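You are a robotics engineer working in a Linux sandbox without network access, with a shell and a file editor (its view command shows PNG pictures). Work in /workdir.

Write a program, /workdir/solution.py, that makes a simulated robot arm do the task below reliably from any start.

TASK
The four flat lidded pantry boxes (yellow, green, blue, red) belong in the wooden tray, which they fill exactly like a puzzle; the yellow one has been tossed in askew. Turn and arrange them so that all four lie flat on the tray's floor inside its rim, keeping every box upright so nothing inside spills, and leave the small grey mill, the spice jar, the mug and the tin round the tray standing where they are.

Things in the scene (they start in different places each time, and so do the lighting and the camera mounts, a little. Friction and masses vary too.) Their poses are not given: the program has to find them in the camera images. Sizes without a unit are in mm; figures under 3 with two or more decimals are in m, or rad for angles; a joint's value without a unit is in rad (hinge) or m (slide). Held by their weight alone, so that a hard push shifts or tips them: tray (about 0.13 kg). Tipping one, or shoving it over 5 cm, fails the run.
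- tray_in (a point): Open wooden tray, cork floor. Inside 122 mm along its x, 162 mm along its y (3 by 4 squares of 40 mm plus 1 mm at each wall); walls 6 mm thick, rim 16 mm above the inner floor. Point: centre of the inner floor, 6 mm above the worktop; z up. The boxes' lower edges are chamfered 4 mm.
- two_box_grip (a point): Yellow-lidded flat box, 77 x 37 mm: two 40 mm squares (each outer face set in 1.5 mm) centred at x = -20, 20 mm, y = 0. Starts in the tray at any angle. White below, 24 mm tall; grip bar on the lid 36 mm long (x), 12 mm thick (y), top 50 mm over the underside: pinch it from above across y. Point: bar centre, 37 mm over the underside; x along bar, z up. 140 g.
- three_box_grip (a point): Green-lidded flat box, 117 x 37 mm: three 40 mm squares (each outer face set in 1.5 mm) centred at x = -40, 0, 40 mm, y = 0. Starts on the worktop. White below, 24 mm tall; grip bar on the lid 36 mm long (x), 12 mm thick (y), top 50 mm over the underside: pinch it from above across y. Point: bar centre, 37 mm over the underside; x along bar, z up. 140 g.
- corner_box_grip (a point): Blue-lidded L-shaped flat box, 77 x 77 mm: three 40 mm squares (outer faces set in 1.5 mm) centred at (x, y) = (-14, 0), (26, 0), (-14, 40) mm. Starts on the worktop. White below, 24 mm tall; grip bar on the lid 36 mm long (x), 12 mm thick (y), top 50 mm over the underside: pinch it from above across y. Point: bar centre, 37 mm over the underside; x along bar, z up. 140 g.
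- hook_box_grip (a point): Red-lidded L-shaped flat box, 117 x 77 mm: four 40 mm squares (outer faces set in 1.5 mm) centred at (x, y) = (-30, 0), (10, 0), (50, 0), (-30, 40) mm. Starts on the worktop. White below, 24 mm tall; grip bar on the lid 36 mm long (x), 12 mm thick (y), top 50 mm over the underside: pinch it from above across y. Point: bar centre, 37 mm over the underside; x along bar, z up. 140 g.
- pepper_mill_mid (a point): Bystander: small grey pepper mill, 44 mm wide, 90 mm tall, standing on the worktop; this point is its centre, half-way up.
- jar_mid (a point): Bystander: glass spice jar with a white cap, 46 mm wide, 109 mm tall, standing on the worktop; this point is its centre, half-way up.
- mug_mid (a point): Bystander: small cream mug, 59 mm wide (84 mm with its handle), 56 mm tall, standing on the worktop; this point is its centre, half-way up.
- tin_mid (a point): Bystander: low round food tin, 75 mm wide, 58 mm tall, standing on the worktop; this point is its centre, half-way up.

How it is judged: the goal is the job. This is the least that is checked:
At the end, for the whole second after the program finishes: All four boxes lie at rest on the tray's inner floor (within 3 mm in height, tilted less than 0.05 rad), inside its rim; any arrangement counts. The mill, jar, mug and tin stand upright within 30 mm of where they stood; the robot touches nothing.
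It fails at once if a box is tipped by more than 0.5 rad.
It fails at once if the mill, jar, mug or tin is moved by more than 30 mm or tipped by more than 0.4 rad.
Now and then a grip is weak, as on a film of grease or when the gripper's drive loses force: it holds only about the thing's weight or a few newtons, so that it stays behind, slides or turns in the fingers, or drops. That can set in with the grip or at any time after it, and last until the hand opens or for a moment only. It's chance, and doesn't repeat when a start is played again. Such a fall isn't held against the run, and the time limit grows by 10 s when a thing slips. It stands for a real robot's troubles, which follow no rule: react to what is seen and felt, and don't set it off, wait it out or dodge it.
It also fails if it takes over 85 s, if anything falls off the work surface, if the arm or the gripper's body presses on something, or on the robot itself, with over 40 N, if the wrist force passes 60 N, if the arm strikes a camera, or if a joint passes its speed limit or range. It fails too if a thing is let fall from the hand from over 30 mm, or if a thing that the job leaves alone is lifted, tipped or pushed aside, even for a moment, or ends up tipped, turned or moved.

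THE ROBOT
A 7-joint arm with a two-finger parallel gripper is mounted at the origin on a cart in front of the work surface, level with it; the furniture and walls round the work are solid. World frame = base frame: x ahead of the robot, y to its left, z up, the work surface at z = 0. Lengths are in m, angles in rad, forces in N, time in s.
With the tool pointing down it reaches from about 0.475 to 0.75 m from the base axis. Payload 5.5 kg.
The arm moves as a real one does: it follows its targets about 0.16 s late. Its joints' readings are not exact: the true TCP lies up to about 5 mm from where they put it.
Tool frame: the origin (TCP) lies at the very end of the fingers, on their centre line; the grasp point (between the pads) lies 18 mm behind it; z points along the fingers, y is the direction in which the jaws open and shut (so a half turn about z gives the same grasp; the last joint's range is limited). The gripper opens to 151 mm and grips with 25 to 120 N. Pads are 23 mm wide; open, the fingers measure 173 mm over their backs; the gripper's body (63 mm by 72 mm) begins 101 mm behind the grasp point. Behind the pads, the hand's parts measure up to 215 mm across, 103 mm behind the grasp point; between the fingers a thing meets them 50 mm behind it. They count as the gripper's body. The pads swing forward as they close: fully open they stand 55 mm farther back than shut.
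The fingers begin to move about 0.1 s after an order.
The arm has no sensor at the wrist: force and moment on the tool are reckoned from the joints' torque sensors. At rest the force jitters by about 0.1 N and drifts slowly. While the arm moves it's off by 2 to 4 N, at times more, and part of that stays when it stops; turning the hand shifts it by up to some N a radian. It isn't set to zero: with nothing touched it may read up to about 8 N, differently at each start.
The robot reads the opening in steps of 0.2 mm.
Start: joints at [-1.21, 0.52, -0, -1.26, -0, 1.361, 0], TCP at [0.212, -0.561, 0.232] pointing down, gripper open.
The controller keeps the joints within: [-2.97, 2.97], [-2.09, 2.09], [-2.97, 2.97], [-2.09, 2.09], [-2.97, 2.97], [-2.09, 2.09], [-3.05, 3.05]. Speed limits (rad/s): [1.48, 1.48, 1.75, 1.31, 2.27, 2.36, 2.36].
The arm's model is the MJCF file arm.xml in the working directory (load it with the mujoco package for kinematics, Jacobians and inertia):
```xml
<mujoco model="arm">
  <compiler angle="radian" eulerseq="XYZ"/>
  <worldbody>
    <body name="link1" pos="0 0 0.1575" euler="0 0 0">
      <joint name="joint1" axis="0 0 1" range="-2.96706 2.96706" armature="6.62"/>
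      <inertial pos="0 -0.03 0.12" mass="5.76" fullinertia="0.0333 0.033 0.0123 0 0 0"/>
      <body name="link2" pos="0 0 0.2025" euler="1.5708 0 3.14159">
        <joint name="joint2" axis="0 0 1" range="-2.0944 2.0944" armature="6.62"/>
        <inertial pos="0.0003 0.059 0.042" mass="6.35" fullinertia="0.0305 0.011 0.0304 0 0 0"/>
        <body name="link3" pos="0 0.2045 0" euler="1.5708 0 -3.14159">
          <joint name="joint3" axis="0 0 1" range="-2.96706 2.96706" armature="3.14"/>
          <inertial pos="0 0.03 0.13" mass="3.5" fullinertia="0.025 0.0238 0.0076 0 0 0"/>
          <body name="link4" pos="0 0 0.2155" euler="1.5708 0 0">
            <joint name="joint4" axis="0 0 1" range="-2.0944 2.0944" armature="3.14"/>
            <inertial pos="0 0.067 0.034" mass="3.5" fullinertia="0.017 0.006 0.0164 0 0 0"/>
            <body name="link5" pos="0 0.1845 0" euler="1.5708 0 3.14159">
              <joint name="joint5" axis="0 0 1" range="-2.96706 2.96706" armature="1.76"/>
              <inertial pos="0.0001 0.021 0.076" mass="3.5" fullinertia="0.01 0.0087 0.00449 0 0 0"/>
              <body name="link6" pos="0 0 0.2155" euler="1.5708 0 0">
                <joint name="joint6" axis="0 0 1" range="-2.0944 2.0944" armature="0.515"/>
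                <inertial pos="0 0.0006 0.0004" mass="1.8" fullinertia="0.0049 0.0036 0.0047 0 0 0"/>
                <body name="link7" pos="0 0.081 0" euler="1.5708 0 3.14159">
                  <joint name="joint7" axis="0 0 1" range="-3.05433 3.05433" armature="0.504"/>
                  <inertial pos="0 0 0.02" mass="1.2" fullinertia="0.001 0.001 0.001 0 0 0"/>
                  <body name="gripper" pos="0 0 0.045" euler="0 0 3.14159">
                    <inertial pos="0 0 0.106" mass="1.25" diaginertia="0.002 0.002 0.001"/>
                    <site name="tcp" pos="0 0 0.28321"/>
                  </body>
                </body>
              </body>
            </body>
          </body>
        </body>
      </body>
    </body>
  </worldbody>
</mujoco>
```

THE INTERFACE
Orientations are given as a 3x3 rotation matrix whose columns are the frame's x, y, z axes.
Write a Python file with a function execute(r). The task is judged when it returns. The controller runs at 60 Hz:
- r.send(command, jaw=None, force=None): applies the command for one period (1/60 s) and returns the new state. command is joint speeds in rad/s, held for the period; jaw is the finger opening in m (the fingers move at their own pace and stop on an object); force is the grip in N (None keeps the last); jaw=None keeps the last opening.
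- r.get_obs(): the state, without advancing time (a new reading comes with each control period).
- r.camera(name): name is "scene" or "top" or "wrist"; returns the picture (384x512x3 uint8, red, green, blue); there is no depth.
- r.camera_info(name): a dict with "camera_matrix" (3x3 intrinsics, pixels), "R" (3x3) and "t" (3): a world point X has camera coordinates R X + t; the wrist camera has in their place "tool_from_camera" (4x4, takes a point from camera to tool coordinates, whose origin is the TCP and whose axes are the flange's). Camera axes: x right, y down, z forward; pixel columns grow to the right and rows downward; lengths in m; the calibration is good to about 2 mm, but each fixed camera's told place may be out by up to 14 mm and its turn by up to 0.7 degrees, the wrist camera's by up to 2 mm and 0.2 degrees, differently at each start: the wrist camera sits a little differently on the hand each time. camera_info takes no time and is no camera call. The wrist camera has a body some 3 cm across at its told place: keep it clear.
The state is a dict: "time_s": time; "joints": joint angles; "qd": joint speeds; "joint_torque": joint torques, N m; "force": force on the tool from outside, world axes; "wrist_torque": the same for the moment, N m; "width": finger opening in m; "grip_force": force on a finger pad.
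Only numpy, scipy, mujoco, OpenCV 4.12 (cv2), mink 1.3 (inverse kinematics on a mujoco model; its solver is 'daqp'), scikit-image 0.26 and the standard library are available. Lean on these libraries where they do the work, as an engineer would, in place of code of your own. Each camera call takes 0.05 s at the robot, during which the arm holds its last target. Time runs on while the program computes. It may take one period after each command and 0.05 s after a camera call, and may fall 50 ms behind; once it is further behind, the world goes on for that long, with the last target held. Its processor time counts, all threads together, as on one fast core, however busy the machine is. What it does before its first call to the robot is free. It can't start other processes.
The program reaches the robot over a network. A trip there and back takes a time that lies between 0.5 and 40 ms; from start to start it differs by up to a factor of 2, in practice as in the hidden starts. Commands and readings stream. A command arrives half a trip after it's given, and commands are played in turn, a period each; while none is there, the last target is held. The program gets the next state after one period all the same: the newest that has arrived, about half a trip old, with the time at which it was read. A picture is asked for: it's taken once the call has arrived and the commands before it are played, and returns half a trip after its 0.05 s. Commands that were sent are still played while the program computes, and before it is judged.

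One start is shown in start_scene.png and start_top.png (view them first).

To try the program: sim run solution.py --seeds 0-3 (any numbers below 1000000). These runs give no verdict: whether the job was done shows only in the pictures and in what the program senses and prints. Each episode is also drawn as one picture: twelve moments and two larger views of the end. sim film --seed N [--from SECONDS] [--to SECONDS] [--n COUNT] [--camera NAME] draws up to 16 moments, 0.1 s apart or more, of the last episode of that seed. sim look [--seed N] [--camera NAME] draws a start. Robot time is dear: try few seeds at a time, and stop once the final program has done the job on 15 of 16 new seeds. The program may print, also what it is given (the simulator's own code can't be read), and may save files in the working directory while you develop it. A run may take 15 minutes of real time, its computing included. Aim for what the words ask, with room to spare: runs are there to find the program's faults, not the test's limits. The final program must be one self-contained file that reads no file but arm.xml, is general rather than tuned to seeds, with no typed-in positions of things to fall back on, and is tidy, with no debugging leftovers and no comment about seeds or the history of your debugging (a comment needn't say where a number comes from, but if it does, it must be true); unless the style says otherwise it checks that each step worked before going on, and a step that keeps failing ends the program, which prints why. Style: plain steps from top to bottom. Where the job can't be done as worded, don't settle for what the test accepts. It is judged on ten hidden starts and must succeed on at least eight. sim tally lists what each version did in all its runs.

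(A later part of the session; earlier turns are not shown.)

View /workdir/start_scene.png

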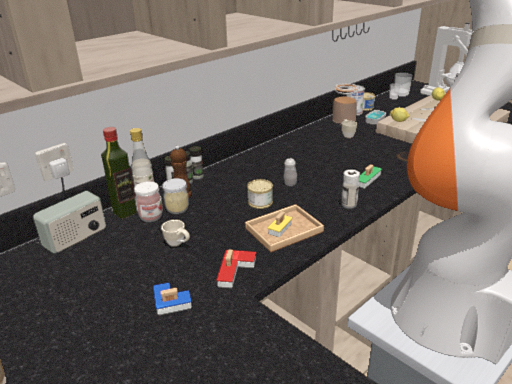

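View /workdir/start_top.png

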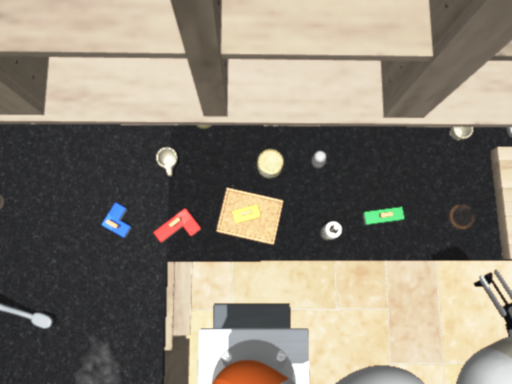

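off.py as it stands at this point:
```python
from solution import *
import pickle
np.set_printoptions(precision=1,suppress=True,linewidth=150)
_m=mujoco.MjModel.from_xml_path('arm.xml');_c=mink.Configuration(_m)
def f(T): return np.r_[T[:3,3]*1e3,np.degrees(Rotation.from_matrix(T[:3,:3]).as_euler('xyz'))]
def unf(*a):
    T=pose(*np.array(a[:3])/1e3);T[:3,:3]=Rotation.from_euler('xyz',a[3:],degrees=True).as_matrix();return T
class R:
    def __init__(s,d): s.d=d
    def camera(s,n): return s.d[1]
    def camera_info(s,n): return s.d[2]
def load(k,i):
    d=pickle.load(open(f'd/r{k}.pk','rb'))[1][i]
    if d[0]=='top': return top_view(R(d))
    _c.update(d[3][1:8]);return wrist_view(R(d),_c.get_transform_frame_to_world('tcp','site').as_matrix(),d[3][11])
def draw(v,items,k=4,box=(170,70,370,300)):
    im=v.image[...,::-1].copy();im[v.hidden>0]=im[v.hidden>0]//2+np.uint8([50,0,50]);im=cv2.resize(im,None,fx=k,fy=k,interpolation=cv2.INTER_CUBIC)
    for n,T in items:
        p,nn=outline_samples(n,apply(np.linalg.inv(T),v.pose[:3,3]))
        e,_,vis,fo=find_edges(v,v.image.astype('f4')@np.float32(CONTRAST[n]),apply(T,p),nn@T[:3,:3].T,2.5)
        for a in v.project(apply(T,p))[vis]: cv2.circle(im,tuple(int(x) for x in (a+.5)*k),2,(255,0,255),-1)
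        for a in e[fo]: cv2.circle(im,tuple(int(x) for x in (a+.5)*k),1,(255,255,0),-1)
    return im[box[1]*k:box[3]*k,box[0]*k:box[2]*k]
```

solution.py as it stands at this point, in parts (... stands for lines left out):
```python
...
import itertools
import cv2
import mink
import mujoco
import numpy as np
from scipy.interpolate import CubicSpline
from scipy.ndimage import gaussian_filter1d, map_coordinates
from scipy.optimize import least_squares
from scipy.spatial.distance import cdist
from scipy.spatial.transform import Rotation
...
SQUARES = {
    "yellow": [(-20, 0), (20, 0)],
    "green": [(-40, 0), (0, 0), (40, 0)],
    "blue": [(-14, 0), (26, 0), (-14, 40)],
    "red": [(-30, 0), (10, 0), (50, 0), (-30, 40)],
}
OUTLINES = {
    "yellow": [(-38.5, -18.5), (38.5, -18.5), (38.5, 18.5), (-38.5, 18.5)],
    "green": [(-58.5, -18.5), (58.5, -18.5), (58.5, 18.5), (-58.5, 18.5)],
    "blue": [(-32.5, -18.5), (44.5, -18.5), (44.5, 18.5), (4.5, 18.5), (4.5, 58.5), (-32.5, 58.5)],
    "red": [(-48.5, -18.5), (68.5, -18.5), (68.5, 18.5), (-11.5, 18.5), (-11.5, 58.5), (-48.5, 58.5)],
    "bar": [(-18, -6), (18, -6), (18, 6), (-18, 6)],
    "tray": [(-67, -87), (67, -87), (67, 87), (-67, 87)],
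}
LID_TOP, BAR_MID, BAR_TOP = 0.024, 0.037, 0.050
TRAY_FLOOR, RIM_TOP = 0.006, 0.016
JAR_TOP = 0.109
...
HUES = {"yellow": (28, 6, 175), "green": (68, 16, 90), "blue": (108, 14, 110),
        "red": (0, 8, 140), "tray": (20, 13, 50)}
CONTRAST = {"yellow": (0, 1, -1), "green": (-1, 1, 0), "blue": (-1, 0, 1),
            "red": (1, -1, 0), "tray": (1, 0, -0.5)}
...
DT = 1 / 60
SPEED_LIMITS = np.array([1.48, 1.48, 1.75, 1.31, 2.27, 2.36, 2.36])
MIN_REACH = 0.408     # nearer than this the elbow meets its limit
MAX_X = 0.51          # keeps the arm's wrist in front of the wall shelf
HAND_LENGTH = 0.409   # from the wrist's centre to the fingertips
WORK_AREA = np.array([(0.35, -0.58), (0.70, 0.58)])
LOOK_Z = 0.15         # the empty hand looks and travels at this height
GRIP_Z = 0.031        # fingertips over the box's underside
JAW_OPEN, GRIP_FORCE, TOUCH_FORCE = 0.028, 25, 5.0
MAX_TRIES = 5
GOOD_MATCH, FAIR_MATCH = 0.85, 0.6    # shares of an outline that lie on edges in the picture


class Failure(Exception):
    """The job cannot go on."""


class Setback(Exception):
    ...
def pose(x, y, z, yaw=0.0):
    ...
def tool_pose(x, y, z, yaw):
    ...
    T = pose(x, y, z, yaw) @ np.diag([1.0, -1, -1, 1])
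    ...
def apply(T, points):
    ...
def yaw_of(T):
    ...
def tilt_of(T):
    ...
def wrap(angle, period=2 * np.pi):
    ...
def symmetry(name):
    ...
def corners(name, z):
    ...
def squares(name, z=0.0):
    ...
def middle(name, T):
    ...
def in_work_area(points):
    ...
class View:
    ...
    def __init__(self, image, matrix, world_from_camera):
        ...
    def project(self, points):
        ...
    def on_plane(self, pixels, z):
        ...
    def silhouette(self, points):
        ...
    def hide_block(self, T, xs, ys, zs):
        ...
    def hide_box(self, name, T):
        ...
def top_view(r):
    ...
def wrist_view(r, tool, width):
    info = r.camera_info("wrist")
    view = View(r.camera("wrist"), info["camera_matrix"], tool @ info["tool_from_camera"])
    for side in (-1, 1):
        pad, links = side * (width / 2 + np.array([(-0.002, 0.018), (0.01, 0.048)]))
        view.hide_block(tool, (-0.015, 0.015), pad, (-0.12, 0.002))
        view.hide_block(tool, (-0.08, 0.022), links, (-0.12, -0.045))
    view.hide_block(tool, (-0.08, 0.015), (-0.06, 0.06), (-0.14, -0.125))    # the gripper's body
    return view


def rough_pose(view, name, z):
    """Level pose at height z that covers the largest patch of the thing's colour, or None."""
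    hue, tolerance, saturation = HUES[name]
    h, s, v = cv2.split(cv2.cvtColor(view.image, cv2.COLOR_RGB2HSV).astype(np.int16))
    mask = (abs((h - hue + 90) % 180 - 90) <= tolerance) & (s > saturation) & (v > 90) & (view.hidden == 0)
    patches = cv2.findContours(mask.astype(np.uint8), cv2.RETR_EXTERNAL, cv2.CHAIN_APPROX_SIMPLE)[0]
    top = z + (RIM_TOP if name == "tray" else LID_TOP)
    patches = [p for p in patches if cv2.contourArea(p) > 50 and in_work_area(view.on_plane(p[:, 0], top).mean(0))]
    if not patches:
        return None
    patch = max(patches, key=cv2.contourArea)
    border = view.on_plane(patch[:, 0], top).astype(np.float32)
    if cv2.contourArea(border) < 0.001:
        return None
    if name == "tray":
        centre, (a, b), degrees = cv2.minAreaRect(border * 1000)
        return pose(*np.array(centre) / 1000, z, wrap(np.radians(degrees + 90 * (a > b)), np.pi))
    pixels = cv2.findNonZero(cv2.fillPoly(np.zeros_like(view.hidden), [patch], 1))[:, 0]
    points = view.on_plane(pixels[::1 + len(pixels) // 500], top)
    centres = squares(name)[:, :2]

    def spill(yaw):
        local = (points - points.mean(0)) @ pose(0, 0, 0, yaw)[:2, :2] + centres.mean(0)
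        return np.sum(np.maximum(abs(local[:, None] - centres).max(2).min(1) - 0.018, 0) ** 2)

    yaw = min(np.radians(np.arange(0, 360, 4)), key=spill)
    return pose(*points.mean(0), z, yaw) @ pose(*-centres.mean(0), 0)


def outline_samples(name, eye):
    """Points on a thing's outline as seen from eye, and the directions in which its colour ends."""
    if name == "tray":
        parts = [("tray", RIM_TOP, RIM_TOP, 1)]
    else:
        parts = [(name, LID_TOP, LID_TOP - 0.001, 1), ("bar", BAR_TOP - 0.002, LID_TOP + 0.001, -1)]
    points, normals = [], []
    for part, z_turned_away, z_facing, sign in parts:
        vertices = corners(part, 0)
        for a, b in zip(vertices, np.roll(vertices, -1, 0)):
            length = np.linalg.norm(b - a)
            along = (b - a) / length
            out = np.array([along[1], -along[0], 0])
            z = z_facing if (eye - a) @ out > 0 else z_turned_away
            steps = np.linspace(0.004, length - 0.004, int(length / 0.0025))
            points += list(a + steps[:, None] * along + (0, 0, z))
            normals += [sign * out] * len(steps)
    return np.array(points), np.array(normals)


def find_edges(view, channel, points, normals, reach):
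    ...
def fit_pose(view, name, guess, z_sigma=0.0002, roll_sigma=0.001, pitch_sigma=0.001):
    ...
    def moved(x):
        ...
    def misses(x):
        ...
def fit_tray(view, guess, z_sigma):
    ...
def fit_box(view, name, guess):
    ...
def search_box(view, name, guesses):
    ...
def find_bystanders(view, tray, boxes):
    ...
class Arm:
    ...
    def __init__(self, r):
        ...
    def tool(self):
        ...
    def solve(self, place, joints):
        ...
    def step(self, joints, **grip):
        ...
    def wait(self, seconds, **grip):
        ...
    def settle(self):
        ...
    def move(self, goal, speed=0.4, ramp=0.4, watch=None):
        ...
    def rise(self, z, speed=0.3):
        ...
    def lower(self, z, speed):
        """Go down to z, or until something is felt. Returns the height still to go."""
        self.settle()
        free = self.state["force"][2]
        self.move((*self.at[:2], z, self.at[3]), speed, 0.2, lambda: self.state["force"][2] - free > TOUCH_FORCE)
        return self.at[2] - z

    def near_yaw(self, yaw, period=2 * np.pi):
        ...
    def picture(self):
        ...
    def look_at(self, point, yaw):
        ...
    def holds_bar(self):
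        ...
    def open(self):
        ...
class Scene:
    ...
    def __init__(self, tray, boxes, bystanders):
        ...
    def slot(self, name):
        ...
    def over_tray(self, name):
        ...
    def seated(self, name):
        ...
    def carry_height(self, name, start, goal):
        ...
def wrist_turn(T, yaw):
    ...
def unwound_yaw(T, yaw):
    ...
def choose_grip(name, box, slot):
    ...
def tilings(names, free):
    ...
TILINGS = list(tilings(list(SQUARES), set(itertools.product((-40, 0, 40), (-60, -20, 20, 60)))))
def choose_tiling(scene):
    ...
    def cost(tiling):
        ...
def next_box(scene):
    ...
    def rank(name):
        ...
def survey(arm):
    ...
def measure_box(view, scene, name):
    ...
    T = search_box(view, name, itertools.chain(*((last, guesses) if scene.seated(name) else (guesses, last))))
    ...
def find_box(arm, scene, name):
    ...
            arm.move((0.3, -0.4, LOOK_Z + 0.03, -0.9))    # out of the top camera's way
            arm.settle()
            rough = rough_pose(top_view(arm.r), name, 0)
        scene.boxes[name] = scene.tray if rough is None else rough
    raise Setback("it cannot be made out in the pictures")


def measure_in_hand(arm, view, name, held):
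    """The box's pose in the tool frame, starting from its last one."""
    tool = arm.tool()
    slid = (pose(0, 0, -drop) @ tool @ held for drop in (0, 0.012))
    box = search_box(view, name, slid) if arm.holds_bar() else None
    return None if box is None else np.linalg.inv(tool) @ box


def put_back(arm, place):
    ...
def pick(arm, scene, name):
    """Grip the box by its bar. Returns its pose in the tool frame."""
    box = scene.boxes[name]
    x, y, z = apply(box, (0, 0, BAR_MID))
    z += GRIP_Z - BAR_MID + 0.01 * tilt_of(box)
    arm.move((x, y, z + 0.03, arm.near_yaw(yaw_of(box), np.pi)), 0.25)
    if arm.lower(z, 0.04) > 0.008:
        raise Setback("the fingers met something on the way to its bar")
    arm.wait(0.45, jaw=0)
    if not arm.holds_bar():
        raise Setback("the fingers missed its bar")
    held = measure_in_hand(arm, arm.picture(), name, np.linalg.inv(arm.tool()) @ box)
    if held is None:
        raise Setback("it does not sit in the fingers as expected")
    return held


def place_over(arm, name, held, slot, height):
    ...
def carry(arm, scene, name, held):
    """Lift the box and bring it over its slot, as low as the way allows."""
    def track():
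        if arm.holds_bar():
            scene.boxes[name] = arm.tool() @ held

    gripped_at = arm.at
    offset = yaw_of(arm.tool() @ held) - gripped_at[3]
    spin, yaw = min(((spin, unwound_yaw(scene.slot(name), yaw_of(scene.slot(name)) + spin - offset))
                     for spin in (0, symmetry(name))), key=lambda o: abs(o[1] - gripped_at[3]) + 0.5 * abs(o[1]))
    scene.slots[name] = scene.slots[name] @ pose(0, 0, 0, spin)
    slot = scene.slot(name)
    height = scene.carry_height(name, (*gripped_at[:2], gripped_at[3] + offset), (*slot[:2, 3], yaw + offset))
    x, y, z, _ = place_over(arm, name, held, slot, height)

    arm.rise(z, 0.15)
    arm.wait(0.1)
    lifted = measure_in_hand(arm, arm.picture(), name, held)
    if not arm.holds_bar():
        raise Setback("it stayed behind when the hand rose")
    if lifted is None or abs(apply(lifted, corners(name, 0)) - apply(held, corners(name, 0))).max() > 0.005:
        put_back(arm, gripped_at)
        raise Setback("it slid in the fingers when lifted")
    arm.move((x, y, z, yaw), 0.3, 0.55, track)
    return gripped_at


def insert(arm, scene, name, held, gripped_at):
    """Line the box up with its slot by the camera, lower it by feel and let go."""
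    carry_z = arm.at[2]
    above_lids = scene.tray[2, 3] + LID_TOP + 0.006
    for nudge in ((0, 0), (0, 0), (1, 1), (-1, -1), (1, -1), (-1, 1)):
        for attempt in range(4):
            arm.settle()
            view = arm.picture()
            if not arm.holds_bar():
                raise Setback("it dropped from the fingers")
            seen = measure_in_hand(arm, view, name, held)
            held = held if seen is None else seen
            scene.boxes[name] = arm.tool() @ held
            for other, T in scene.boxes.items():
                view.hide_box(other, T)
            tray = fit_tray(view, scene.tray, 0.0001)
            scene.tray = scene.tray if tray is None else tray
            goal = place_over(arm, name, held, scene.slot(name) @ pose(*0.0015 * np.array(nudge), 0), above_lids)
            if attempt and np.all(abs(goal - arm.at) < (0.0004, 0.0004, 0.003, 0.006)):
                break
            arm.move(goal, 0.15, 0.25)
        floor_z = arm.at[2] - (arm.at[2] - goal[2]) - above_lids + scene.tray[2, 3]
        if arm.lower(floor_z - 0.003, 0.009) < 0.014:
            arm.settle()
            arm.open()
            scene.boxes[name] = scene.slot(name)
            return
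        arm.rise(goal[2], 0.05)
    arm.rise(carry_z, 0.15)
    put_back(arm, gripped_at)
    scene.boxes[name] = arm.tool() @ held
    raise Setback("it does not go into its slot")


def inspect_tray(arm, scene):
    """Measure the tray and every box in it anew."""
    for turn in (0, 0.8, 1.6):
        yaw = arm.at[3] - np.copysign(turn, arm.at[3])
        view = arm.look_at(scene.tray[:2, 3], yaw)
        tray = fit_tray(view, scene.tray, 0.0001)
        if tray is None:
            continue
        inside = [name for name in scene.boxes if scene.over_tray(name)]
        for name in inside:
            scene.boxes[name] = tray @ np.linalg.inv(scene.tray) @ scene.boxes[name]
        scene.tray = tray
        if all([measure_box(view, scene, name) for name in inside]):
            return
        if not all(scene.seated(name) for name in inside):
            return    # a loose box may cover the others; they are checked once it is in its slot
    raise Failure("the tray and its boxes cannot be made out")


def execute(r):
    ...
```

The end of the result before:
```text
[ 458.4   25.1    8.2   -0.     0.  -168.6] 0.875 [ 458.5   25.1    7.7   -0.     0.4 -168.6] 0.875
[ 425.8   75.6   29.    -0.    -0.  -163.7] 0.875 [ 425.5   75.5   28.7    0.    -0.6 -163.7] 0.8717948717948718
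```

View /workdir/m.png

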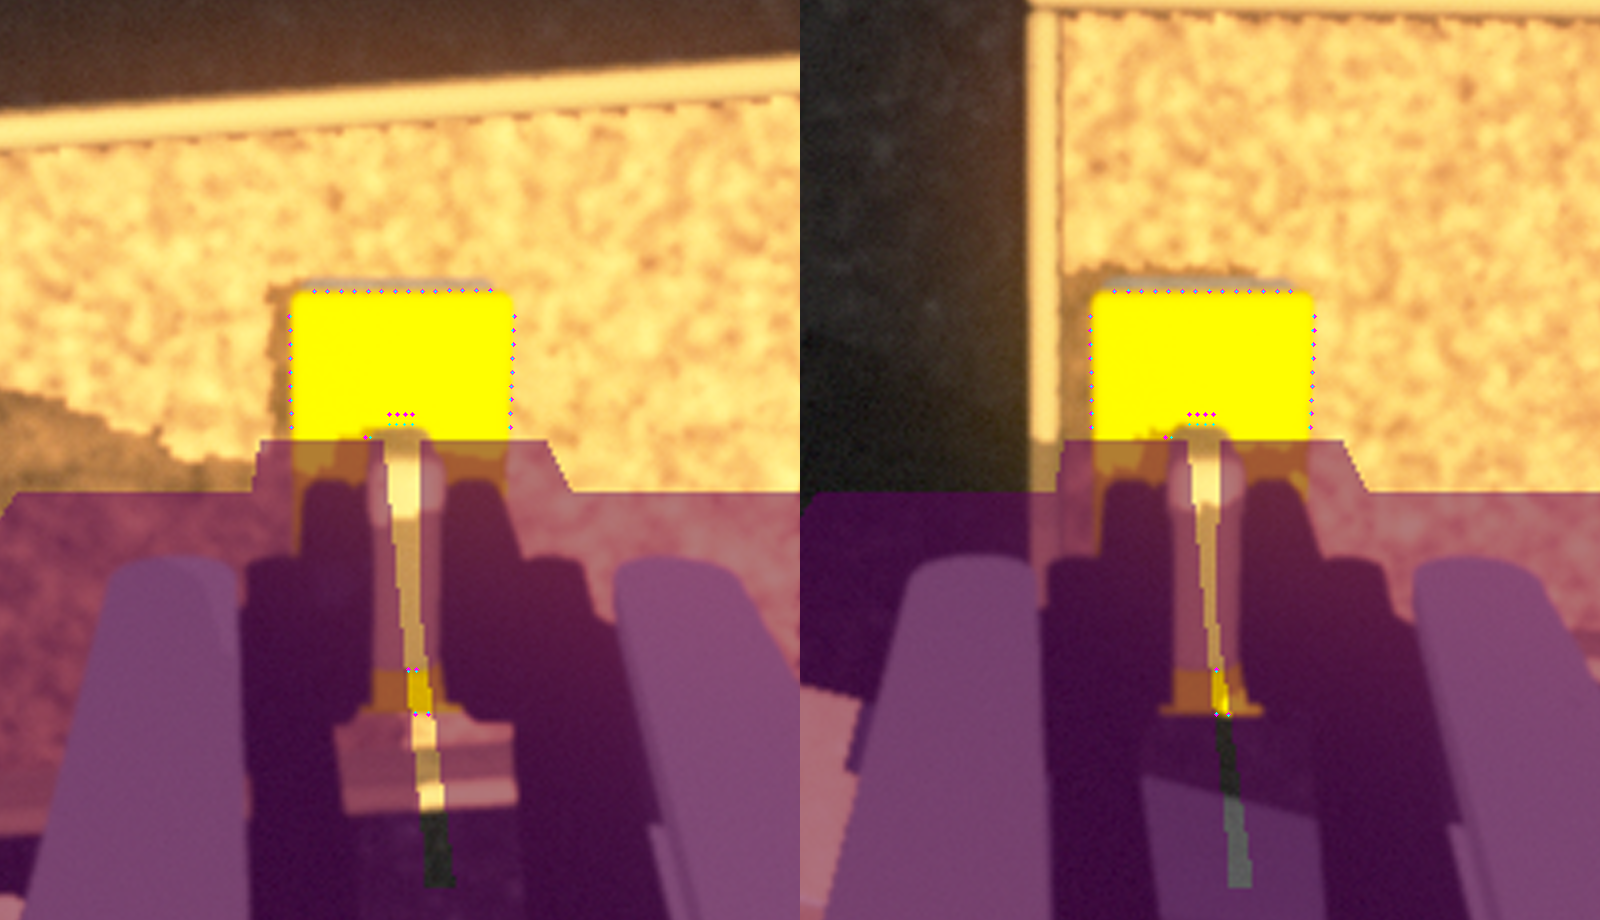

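```bash
cd /workdir; cat > ed.py <<'E'
s=open('solution.py').read()
def rep(a,b):
    global s
    assert s.count(a)==1,a
    s=s.replace(a,b)
def between(a,b,new):
    global s
    i=s.index(a);j=s.index(b,i);s=s[:i]+new+s[j:]
def save(): open('solution.py','w').write(s)
E
python3 - <<'E'
from ed import *
between("        pad, links =","    view.hide_block(tool, (-0.08, 0.015)",'''        pad, links = side * (width / 2 + np.array([(0, 0.017), (0.008, 0.048)]))
        view.hide_block(tool, (-0.013, 0.013), pad, (-0.05, 0))
        view.hide_block(tool, (-0.03, 0.018), links, (-0.12, -0.045))
''')
between('''    if name == "tray":
        parts =''',"            steps = np",'''    parts = [(name, RIM_TOP, 1)] if name == "tray" else [(name, LID_TOP, 1), ("bar", BAR_TOP - 0.002, -1)]
    points, normals = [], []
    for part, z, sign in parts:
        vertices = corners(part, z)
        for a, b in zip(vertices, np.roll(vertices, -1, 0)):
            length = np.linalg.norm(b - a)
            along = (b - a) / length
            out = np.array([along[1], -along[0], 0])
            if part == "bar" and (eye - a) @ out > 0.005:
                continue    # here the bar's flank borders the lid, not its top
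''')
rep("along + (0, 0, z))","along)")
between("def measure_in_hand","def pick",'''def corner_shift(name, a, b):
    """How far a corner of the box moves at most between two poses."""
    return np.linalg.norm(apply(a, corners(name, 0)) - apply(b, corners(name, 0)), axis=1).max()


def measure_in_hand(arm, view, name, held):
    """The box's pose in the tool frame, or None. Between the pads it can slide and pitch, not roll."""
    tool = arm.tool()
    kept, kept_match = fit_pose(view, name, tool @ held)
    slid, slid_match = max((fit_pose(view, name, pose(0, 0, -drop) @ kept, z_sigma=0.01, pitch_sigma=0.1)
                            for drop in (0, 0.012)), key=lambda fit: fit[1])
    if not arm.holds_bar() or max(kept_match, slid_match) < FAIR_MATCH:
        return None
    has_slid = slid_match > kept_match + 0.02 and corner_shift(name, kept, slid) > 0.003
    return np.linalg.inv(tool) @ (slid if has_slid else kept)


def put_back(arm, place):
    """Return the box to where it was gripped; it may hang lower in the fingers by now."""
    arm.move((*place[:2], arm.at[2], place[3]), 0.25)
    arm.move(place + (0, 0, 0.02, 0), 0.1, 0.2)
    arm.lower(place[2], FEEL_SPEED)
    arm.open()


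''')
rep("MAX_TRIES = 5\n","FEEL_SPEED = 0.008    # the arm is stiff: any faster and a touch becomes a hard push\nMAX_TRIES = 5\n")
rep("0.028, 25, 5.0","0.028, 25, 4.0")
between("    arm.move((x, y, z + 0.03","    if held is None",'''    arm.move((x, y, z + 0.028, arm.near_yaw(yaw_of(box), np.pi)), 0.25)
    if arm.lower(z, 0.04 if tilt_of(box) < 0.05 else FEEL_SPEED) > 0.008:
        raise Setback("the fingers met something on the way to its bar")
    arm.wait(0.4, jaw=0)
    if not arm.holds_bar():
        raise Setback("the fingers missed its bar")
    # The pads centre the bar and square it, but leave its pitch.
    before = np.linalg.inv(arm.tool()) @ box
    along, across = before[:3, 0] * (1, 0, 1), np.sign(before[:3, 1]) * (0, 1, 0)
    along /= np.linalg.norm(along)
    squared = pose(*apply(before, (0, 0, BAR_MID)) * (1, 0, 1))
    squared[:3, :3] = np.c_[along, across, np.cross(along, across)]
    held = measure_in_hand(arm, arm.picture(), name, squared @ pose(0, 0, -BAR_MID))
''')
rep("abs(apply(lifted, corners(name, 0)) - apply(held, corners(name, 0))).max() > 0.005","corner_shift(name, held, lifted) > 0.005")
rep('''        free = self.state["force"][2]
        self.move((*self.at[:2], z, self.at[3]), speed, 0.2, lambda: self.state["force"][2] - free > TOUCH_FORCE)
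''','''        limit = self.state["force"][2] + TOUCH_FORCE + 50 * speed    # the reading's error grows with speed
        self.move((*self.at[:2], z, self.at[3]), speed, 0.2, lambda: self.state["force"][2] > limit)
''')
between("def insert(","def inspect_tray",'''def line_up(arm, scene, name, held, nudge):
    """Bring the box just above its slot, seeing box and tray in one picture. Returns its pose in the hand."""
    gripped = held
    for attempt in range(4):
        arm.settle()
        view = arm.picture()
        if not arm.holds_bar():
            raise Setback("it dropped from the fingers")
        seen = measure_in_hand(arm, view, name, held)
        held = held if seen is None else seen
        scene.boxes[name] = arm.tool() @ held
        for other, T in scene.boxes.items():
            view.hide_box(other, T)
        tray, match = fit_pose(view, "tray", scene.tray)
        if match > FAIR_MATCH:
            scene.tray = tray
        margin = 0.015 if seen is None or corner_shift(name, gripped, held) > 0.002 else 0.005
        goal = place_over(arm, name, held, scene.slot(name) @ pose(*nudge, 0), scene.tray[2, 3] + LID_TOP + margin)
        if attempt and np.all(abs(goal - arm.at) < (0.0004, 0.0004, 0.003, 0.006)):
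            break
        arm.move(goal, 0.15, 0.25)
    return held


def insert(arm, scene, name, held, gripped_at):
    """Lower the box into its slot by feel and let go; if it catches on an edge, try a little aside."""
    carry_z = arm.at[2]
    for nudge in 0.0015 * np.array([(0, 0), (1, 1), (-1, -1), (1, -1), (-1, 1)]):
        held = line_up(arm, scene, name, held, nudge)
        hover_z = arm.at[2]
        gap = apply(tool_pose(*arm.at) @ held, corners(name, 0))[:, 2].min() - scene.tray[2, 3]
        if arm.lower(hover_z - gap + 0.001, FEEL_SPEED) < 0.009:
            arm.settle()
            arm.open()
            scene.boxes[name] = scene.slot(name)
            return
        arm.rise(hover_z, 0.05)
    arm.rise(carry_z, 0.15)
    put_back(arm, gripped_at)
    scene.boxes[name] = arm.tool() @ held
    inspect_tray(arm, scene)
    raise Setback("it does not go into its slot")


''')
save()
E
rm d/r*; cat solution.py wrap.txt > dev.py; time sim run dev.py --seeds 1; cat d/r*.txt
```

```text
seed 1: ran (60.79 s, 1.38 s of it while the program computed)
  peaks (forces smoothed over 0.04 s; joint_speed as a share of its limit): {'wrist_N': 18.89, 'joint_speed': 0.62}
  printed:
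    All four boxes lie in the tray after 59.3 s.
    /workdir/d/r20492
seed 1 drawn, picture: /workdir/pics/film_7_1.png
1 run
2.88   fit 1 tray (0.005,) [457.8  39.5   8.2  -0.    0.   15.3] 0.69
2.88   fit 1 tray (0.005,) [436.3  44.2   6.    0.    0.   15.3] 0.0
2.88   fit 1 tray (0.005,) [453.   25.8   8.3  -0.    0.   15.3] 0.66
2.88   fit 1 tray (0.005,) [452.6  58.7   8.2  -0.   -0.   15.3] 0.47
2.88   fit 1 tray (0.005,) [457.9  39.5   8.2  -0.    0.   15.3] 0.7
2.88   fit 1 tray (0.005,) [430.1  19.5   8.4   0.    0.   15.3] 0.42
2.88   fit 1 tray (0.005,) [443.8  60.3   6.2   0.   -0.   15.3] 0.21
2.88   fit 1 tray (0.005,) [461.   28.    8.3  -0.    0.   15.3] 0.99
2.88   fit 1 yellow () [ 457.9   24.7    8.3   -0.     0.  -168.7] 1.0
2.88   fit 1 yellow (0.015, 0.15, 0.15) [ 458.    24.7    7.4   -0.3    0.3 -168.7] 1.0
3.91   fit 2 yellow () [ 457.8   24.8    8.3    0.     0.  -168.7] 1.0
3.91   fit 2 yellow (0.015, 0.15, 0.15) [ 457.8   24.7    8.6    0.2    0.  -168.7] 1.0
6.06 lower [0.4578 0.0248 0.0393 0.1974] left 0.0 F [4.  2.8 3.3]
6.46   fit 3 yellow () [ 458.6   25.3    8.3    0.     0.  -168.7] 1.0
6.46   fit 3 yellow (0.01, 0.1) [ 459.1   25.5    9.3    0.     0.7 -168.7] 1.0
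6.46   fit 3 yellow (0.01, 0.1) [ 459.1   25.4    9.2    0.     0.6 -168.7] 1.0
6.46 held yellow [  0.8   0.4 -31.3  -0.    0.  180. ] 0.010575 25
7.21   fit 4 yellow () [ 458.8   25.2   41.7    0.     0.  -168.6] 1.0
7.21   fit 4 yellow (0.01, 0.1) [ 457.4   25.    45.1    0.    -3.9 -168.6] 1.0
7.21   fit 4 yellow (0.01, 0.1) [ 457.3   25.    45.     0.    -3.9 -168.7] 0.98
7.21 held yellow [   0.8    0.2  -31.3   -0.     0.  -179.9] 0.01035 25
8.42   fit 5 yellow () [ 425.9   80.3   44.3   -0.    -0.  -164.7] 1.0
8.42   fit 5 yellow (0.01, 0.1) [ 426.    80.4   45.3   -0.    -0.2 -164.7] 1.0
8.42   fit 5 yellow (0.01, 0.1) [ 426.    80.4   45.1   -0.    -0.2 -164.6] 1.0
8.42 held yellow [  0.7   0.3 -31.2  -0.   -0.  179.9] 0.01035 25
8.42   fit 5 tray () [461.2  28.1   8.2   0.    0.   15.3] 0.98
9.17   fit 6 yellow () [ 426.1   80.7   37.3   -0.    -0.  -164.7] 1.0
9.17   fit 6 yellow (0.01, 0.1) [ 426.4   80.8   38.3   -0.    -0.  -164.7] 1.0
9.17   fit 6 yellow (0.01, 0.1) [ 426.3   80.8   38.1   -0.    -0.1 -164.7] 1.0
9.17 held yellow [  0.7   0.3 -31.2  -0.   -0.  180. ] 0.01035 25
9.17   fit 6 tray () [461.2  28.1   8.1   0.    0.   15.3] 0.98
12.99 lower [0.4256 0.0802 0.0403 0.2677] left 0.0 F [3.4 3.  3.6]
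15.16   fit 7 tray (0.0001,) [461.1  27.8   8.1   0.    0.   15.3] 0.99
15.16   fit 7 yellow () [ 425.7   80.6    8.1    0.    -0.  -164.5] 1.0
15.16   fit 7 yellow (0.015, 0.15, 0.15) [ 425.8   80.3    8.5    0.6    0.  -164.5] 1.0
15.16 tray [461.1  27.8   8.1   0.    0.   15.3]
15.16    err yellow [ 0.2 -0.2  0.   0.  -0.   0.2] True
16.57   fit 8 blue () [ 438.8 -226.4    2.2    0.     0.   -16.8] 1.0
16.57   fit 8 blue (0.015, 0.15, 0.15) [ 438.7 -226.3    2.8    0.1    0.2  -16.9] 1.0
18.73 lower [ 0.4388 -0.2264  0.0332 -0.2939] left 0.0 F [3.3 3.5 3.3]
19.13   fit 9 blue () [ 439.5 -225.9    2.2    0.     0.   -17.1] 1.0
19.13   fit 9 blue (0.01, 0.1) [ 439.8 -225.9    2.9   -0.    -0.1  -17.3] 1.0
19.13   fit 9 blue (0.01, 0.1) [ 439.8 -225.9    2.8   -0.    -0.1  -17.2] 1.0
19.13 held blue [  0.5   0.7 -31.4  -0.    0.   -0.3] 0.010575 25
19.92   fit 10 blue () [ 439.6 -226.    41.4   -0.    -0.   -17.2] 1.0
19.92   fit 10 blue (0.01, 0.1) [ 439.8 -226.    41.9   -0.    -0.1  -17.3] 1.0
19.92   fit 10 blue (0.01, 0.1) [ 439.8 -226.    41.9   -0.    -0.1  -17.2] 1.0
19.92 held blue [  0.5   0.7 -31.3  -0.    0.   -0.3] 0.01035 25
21.56   fit 11 blue () [490.6 -26.2  44.1  -0.    0.   15.3] 1.0
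21.56   fit 11 blue (0.01, 0.1) [490.3 -26.4  43.3  -0.    0.3  15.4] 1.0
21.56   fit 11 blue (0.01, 0.1) [490.2 -26.4  43.2  -0.    0.4  15.4] 0.96
21.56 held blue [  0.8   0.8 -31.4  -0.    0.   -0.3] 0.01035 25
21.56   fit 11 tray () [462.5  27.7   8.2  -0.    0.   15.4] 0.88
22.29   fit 12 blue () [491.8 -26.5  37.3  -0.    0.   15.4] 1.0
22.29   fit 12 blue (0.01, 0.1) [491.6 -26.6  36.7  -0.    0.1  15.5] 1.0
22.29   fit 12 blue (0.01, 0.1) [491.5 -26.6  36.5  -0.    0.3  15.5] 1.0
22.29 held blue [  0.8   0.8 -31.4  -0.    0.   -0.3] 0.01035 25
22.29   fit 12 tray () [463.   27.7   8.3  -0.    0.   15.3] 0.89
22.84   fit 13 blue () [492.2 -26.5  37.2  -0.    0.   15.4] 1.0
22.84   fit 13 blue (0.01, 0.1) [492.  -26.6  36.7  -0.    0.2  15.4] 1.0
22.84   fit 13 blue (0.01, 0.1) [492.  -26.6  36.6  -0.    0.2  15.5] 1.0
22.84 held blue [  0.9   0.8 -31.4  -0.    0.   -0.2] 0.01035 25
22.84   fit 13 tray () [462.9  27.8   8.4  -0.    0.   15.3] 0.89
26.67 lower [ 0.4917 -0.0275  0.0408  0.272 ] left 0.0 F [2.8 2.4 2.5]
28.90   fit 14 tray (0.0001,) [461.1  27.9   8.4  -0.    0.   15.3] 0.99
28.90   fit 14 blue () [491.7 -26.4   8.4  -0.    0.   15.8] 1.0
28.90   fit 14 blue (0.015, 0.15, 0.15) [491.9 -26.3   8.2   0.1  -0.6  15.9] 1.0
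28.90   fit 14 yellow () [ 425.7   80.6    8.1    0.    -0.  -164.4] 1.0
28.90   fit 14 yellow (0.015, 0.15, 0.15) [ 425.8   80.4    7.1    0.7    0.4 -164.5] 1.0
28.90 tray [461.1  27.9   8.4  -0.    0.   15.3]
28.90    err blue [ 1.2 -0.4  0.   0.  -0.   0.6] True
28.90    err yellow [ 0.2 -0.2 -0.2 -0.   0.   0.3] True
30.80   fit 15 green () [ 463.7  410.9    2.5    0.     0.  -166.3] 1.0
30.80   fit 15 green (0.015, 0.15, 0.15) [ 464.   411.     4.4    0.     0.8 -166.3] 1.0
32.95 lower [0.4637 0.4109 0.0335 0.2388] left 0.0 F [2.5 2.2 4.2]
33.35   fit 16 green () [ 464.2  411.2    2.5   -0.     0.  -166.1] 0.93
33.35   fit 16 green (0.01, 0.1) [ 465.   411.5    4.5   -0.     1.  -166.1] 0.99
33.35   fit 16 green (0.01, 0.1) [ 465.   411.5    4.5   -0.     0.9 -166.1] 0.99
33.35 held green [   1.4    0.2  -29.3    0.     1.  -179.8] 0.010575 25
34.69   fit 17 green () [ 465.2  411.6  132.1   -0.     1.  -166.2] 0.96
34.69   fit 17 green (0.01, 0.1) [ 464.7  411.4  131.2   -0.     0.3 -166.2] 0.97
34.69   fit 17 green (0.01, 0.1) [ 464.7  411.4  131.1   -0.     0.2 -166.2] 0.97
34.69 held green [   1.5    0.2  -29.3   -0.     1.  -179.9] 0.01035 25
36.84   fit 18 green () [494.4  57.4 134.9   0.    1.  105.3] 0.97
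36.84   fit 18 green (0.01, 0.1) [494.   58.6 132.9   0.   -1.1 105.3] 0.93
36.84   fit 18 green (0.01, 0.1) [494.   58.7 132.7   0.   -1.3 105.2] 0.93
36.84 held green [   1.7    0.2  -29.3   -0.     1.  -179.8] 0.01035 25
36.84   fit 18 tray () [463.1  30.6   8.4  -0.    0.   15.3] 0.99
38.26   fit 19 green () [496.4  60.3  38.5   0.    0.9 105.4] 0.99
38.26   fit 19 green (0.01, 0.1) [496.1  61.4  36.9   0.   -1.  105.4] 0.99
38.26   fit 19 green (0.01, 0.1) [496.   61.5  36.6   0.   -1.1 105.4] 0.96
38.26 held green [   1.6    0.2  -29.3    0.     0.9 -179.7] 0.01035 25
38.26   fit 19 tray () [463.4  30.3   8.4  -0.    0.   15.3] 0.99
42.10 lower [ 0.4958  0.0618  0.0396 -1.306 ] left 0.0 F [3.6 2.4 2.9]
44.22   fit 20 tray (0.0001,) [463.1  30.6   8.4  -0.    0.   15.4] 1.0
44.22   fit 20 green () [495.9  61.6   8.3   0.    0.  105.3] 1.0
44.22   fit 20 green (0.015, 0.15, 0.15) [496.   61.4   6.5   0.4   1.  105.3] 1.0
44.22   fit 20 blue () [493.4 -23.5   8.4  -0.   -0.   15.8] 1.0
44.22   fit 20 blue (0.015, 0.15, 0.15) [493.6 -23.6   8.1  -0.3  -0.3  15.8] 1.0
44.22   fit 20 yellow () [ 427.7   83.4    8.2    0.    -0.  -164.6] 1.0
44.22   fit 20 yellow (0.015, 0.15, 0.15) [ 427.8   83.2    8.9   -0.1    0.1 -164.6] 1.0
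44.22 tray [463.1  30.6   8.4  -0.    0.   15.4]
44.22    err green [ 1.2  0.1 -0.1 -0.   0.  -0. ] True
44.22    err blue [ 0.9 -0.2  0.  -0.  -0.   0.4] True
44.22    err yellow [ 0.1 -0.2 -0.2 -0.   0.   0. ] True
46.27   fit 21 red () [ 492.7 -404.9    2.5    0.     0.   -85.6] 1.0
46.27   fit 21 red (0.015, 0.15, 0.15) [ 493.1 -404.8    4.     0.8    0.4  -85.7] 1.0
48.46 lower [ 0.4927 -0.4049  0.0335 -1.4942] left 0.0 F [2.8 3.  4. ]
48.86   fit 22 red () [ 493.4 -406.     2.6    0.     0.   -85.5] 0.95
48.86   fit 22 red (0.01, 0.1) [ 493.5 -406.6    4.2    0.    -0.7  -85.5] 0.99
48.86   fit 22 red (0.01, 0.1) [ 493.6 -406.6    4.2    0.    -0.7  -85.5] 1.0
48.86 held red [  1.1   0.5 -31.3  -0.    0.    0.1] 0.01035 26
49.85   fit 23 red () [ 493.4 -406.    70.7    0.     0.   -85.5] 0.94
49.85   fit 23 red (0.01, 0.1) [ 493.5 -406.5   72.1    0.    -0.5  -85.5] 0.99
49.85   fit 23 red (0.01, 0.1) [ 493.5 -406.5   72.1    0.    -0.5  -85.5] 0.99
49.85 held red [  1.1   0.5 -31.2  -0.    0.    0.1] 0.01035 25
52.27   fit 24 red () [427.   10.4  73.4  -0.   -0.  -74.6] 0.99
52.27   fit 24 red (0.01, 0.1) [427.4   9.7  74.   -0.   -1.6 -74.6] 0.97
52.27   fit 24 red (0.01, 0.1) [427.3   9.7  73.9  -0.   -1.5 -74.6] 0.97
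52.27 held red [  0.9   0.5 -31.4  -0.   -0.    0.2] 0.01035 25
52.27   fit 24 tray () [463.7  29.9   8.4  -0.    0.   15.3] 1.0
53.29   fit 25 red () [427.8   9.6  37.4  -0.   -0.  -74.8] 0.99
53.29   fit 25 red (0.01, 0.1) [427.9   9.4  37.6  -0.   -0.5 -74.8] 0.97
53.29   fit 25 red (0.01, 0.1) [427.9   9.4  37.6  -0.   -0.5 -74.9] 0.97
53.29 held red [  1.1   0.6 -31.4  -0.   -0.    0.1] 0.01035 25
53.29   fit 25 tray () [463.6  29.6   8.4  -0.   -0.   15.2] 1.0
57.11 lower [ 0.427   0.0105  0.0408 -1.3075] left 0.0 F [2.5 3.2 2.8]
59.29   fit 26 tray (0.0001,) [462.8  30.9   8.4  -0.   -0.   15.4] 0.99
59.29   fit 26 green () [495.8  61.7   8.3   0.    0.  105.4] 1.0
59.29   fit 26 green (0.015, 0.15, 0.15) [495.9  61.3   6.6   0.4   1.3 105.3] 1.0
59.29   fit 26 blue () [493.4 -23.5   8.4  -0.   -0.   15.8] 1.0
59.29   fit 26 blue (0.015, 0.15, 0.15) [493.5 -23.6   7.9  -0.3  -0.3  15.8] 1.0
59.29   fit 26 red () [426.7  10.7   8.4   0.   -0.  -74.8] 0.98
59.29   fit 26 red (0.015, 0.15, 0.15) [426.8  10.8   8.2   0.4   0.2 -74.8] 0.97
59.29   fit 26 yellow () [ 427.6   83.4    8.2    0.    -0.  -164.6] 1.0
59.29   fit 26 yellow (0.015, 0.15, 0.15) [ 427.8   83.3    8.7    0.2    0.3 -164.7] 1.0
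59.29 tray [462.8  30.9   8.4  -0.   -0.   15.4]
59.29    err green [ 1.   0.1 -0.1  0.   0.   0. ] True
59.29    err blue [ 1.  -0.6 -0.  -0.  -0.   0.4] True
59.29    err red [-0.  -0.2 -0.   0.   0.  -0.1] True
59.29    err yellow [ 0.1  0.1 -0.2  0.  -0.   0. ] True

real	0m52.815s
user	0m0.028s
sys	0m0.004s
```

View /workdir/pics/film_7_1.png

```bash
cd /workdir; python3 -c "
from off import *
o=[]
for i,g in((13,unf(462.9,27.8,8.4,0,0,15.3)),(26,unf(462.8,30.9,8.4,0,0,15.4))):
    v=load(20492,i);o.append(draw(v,[('tray',g)],4,(70,0,330,260) if i==13 else (170,0,400,260)))
cv2.imwrite('m.png',np.hstack(o))"
```

View /workdir/m.png

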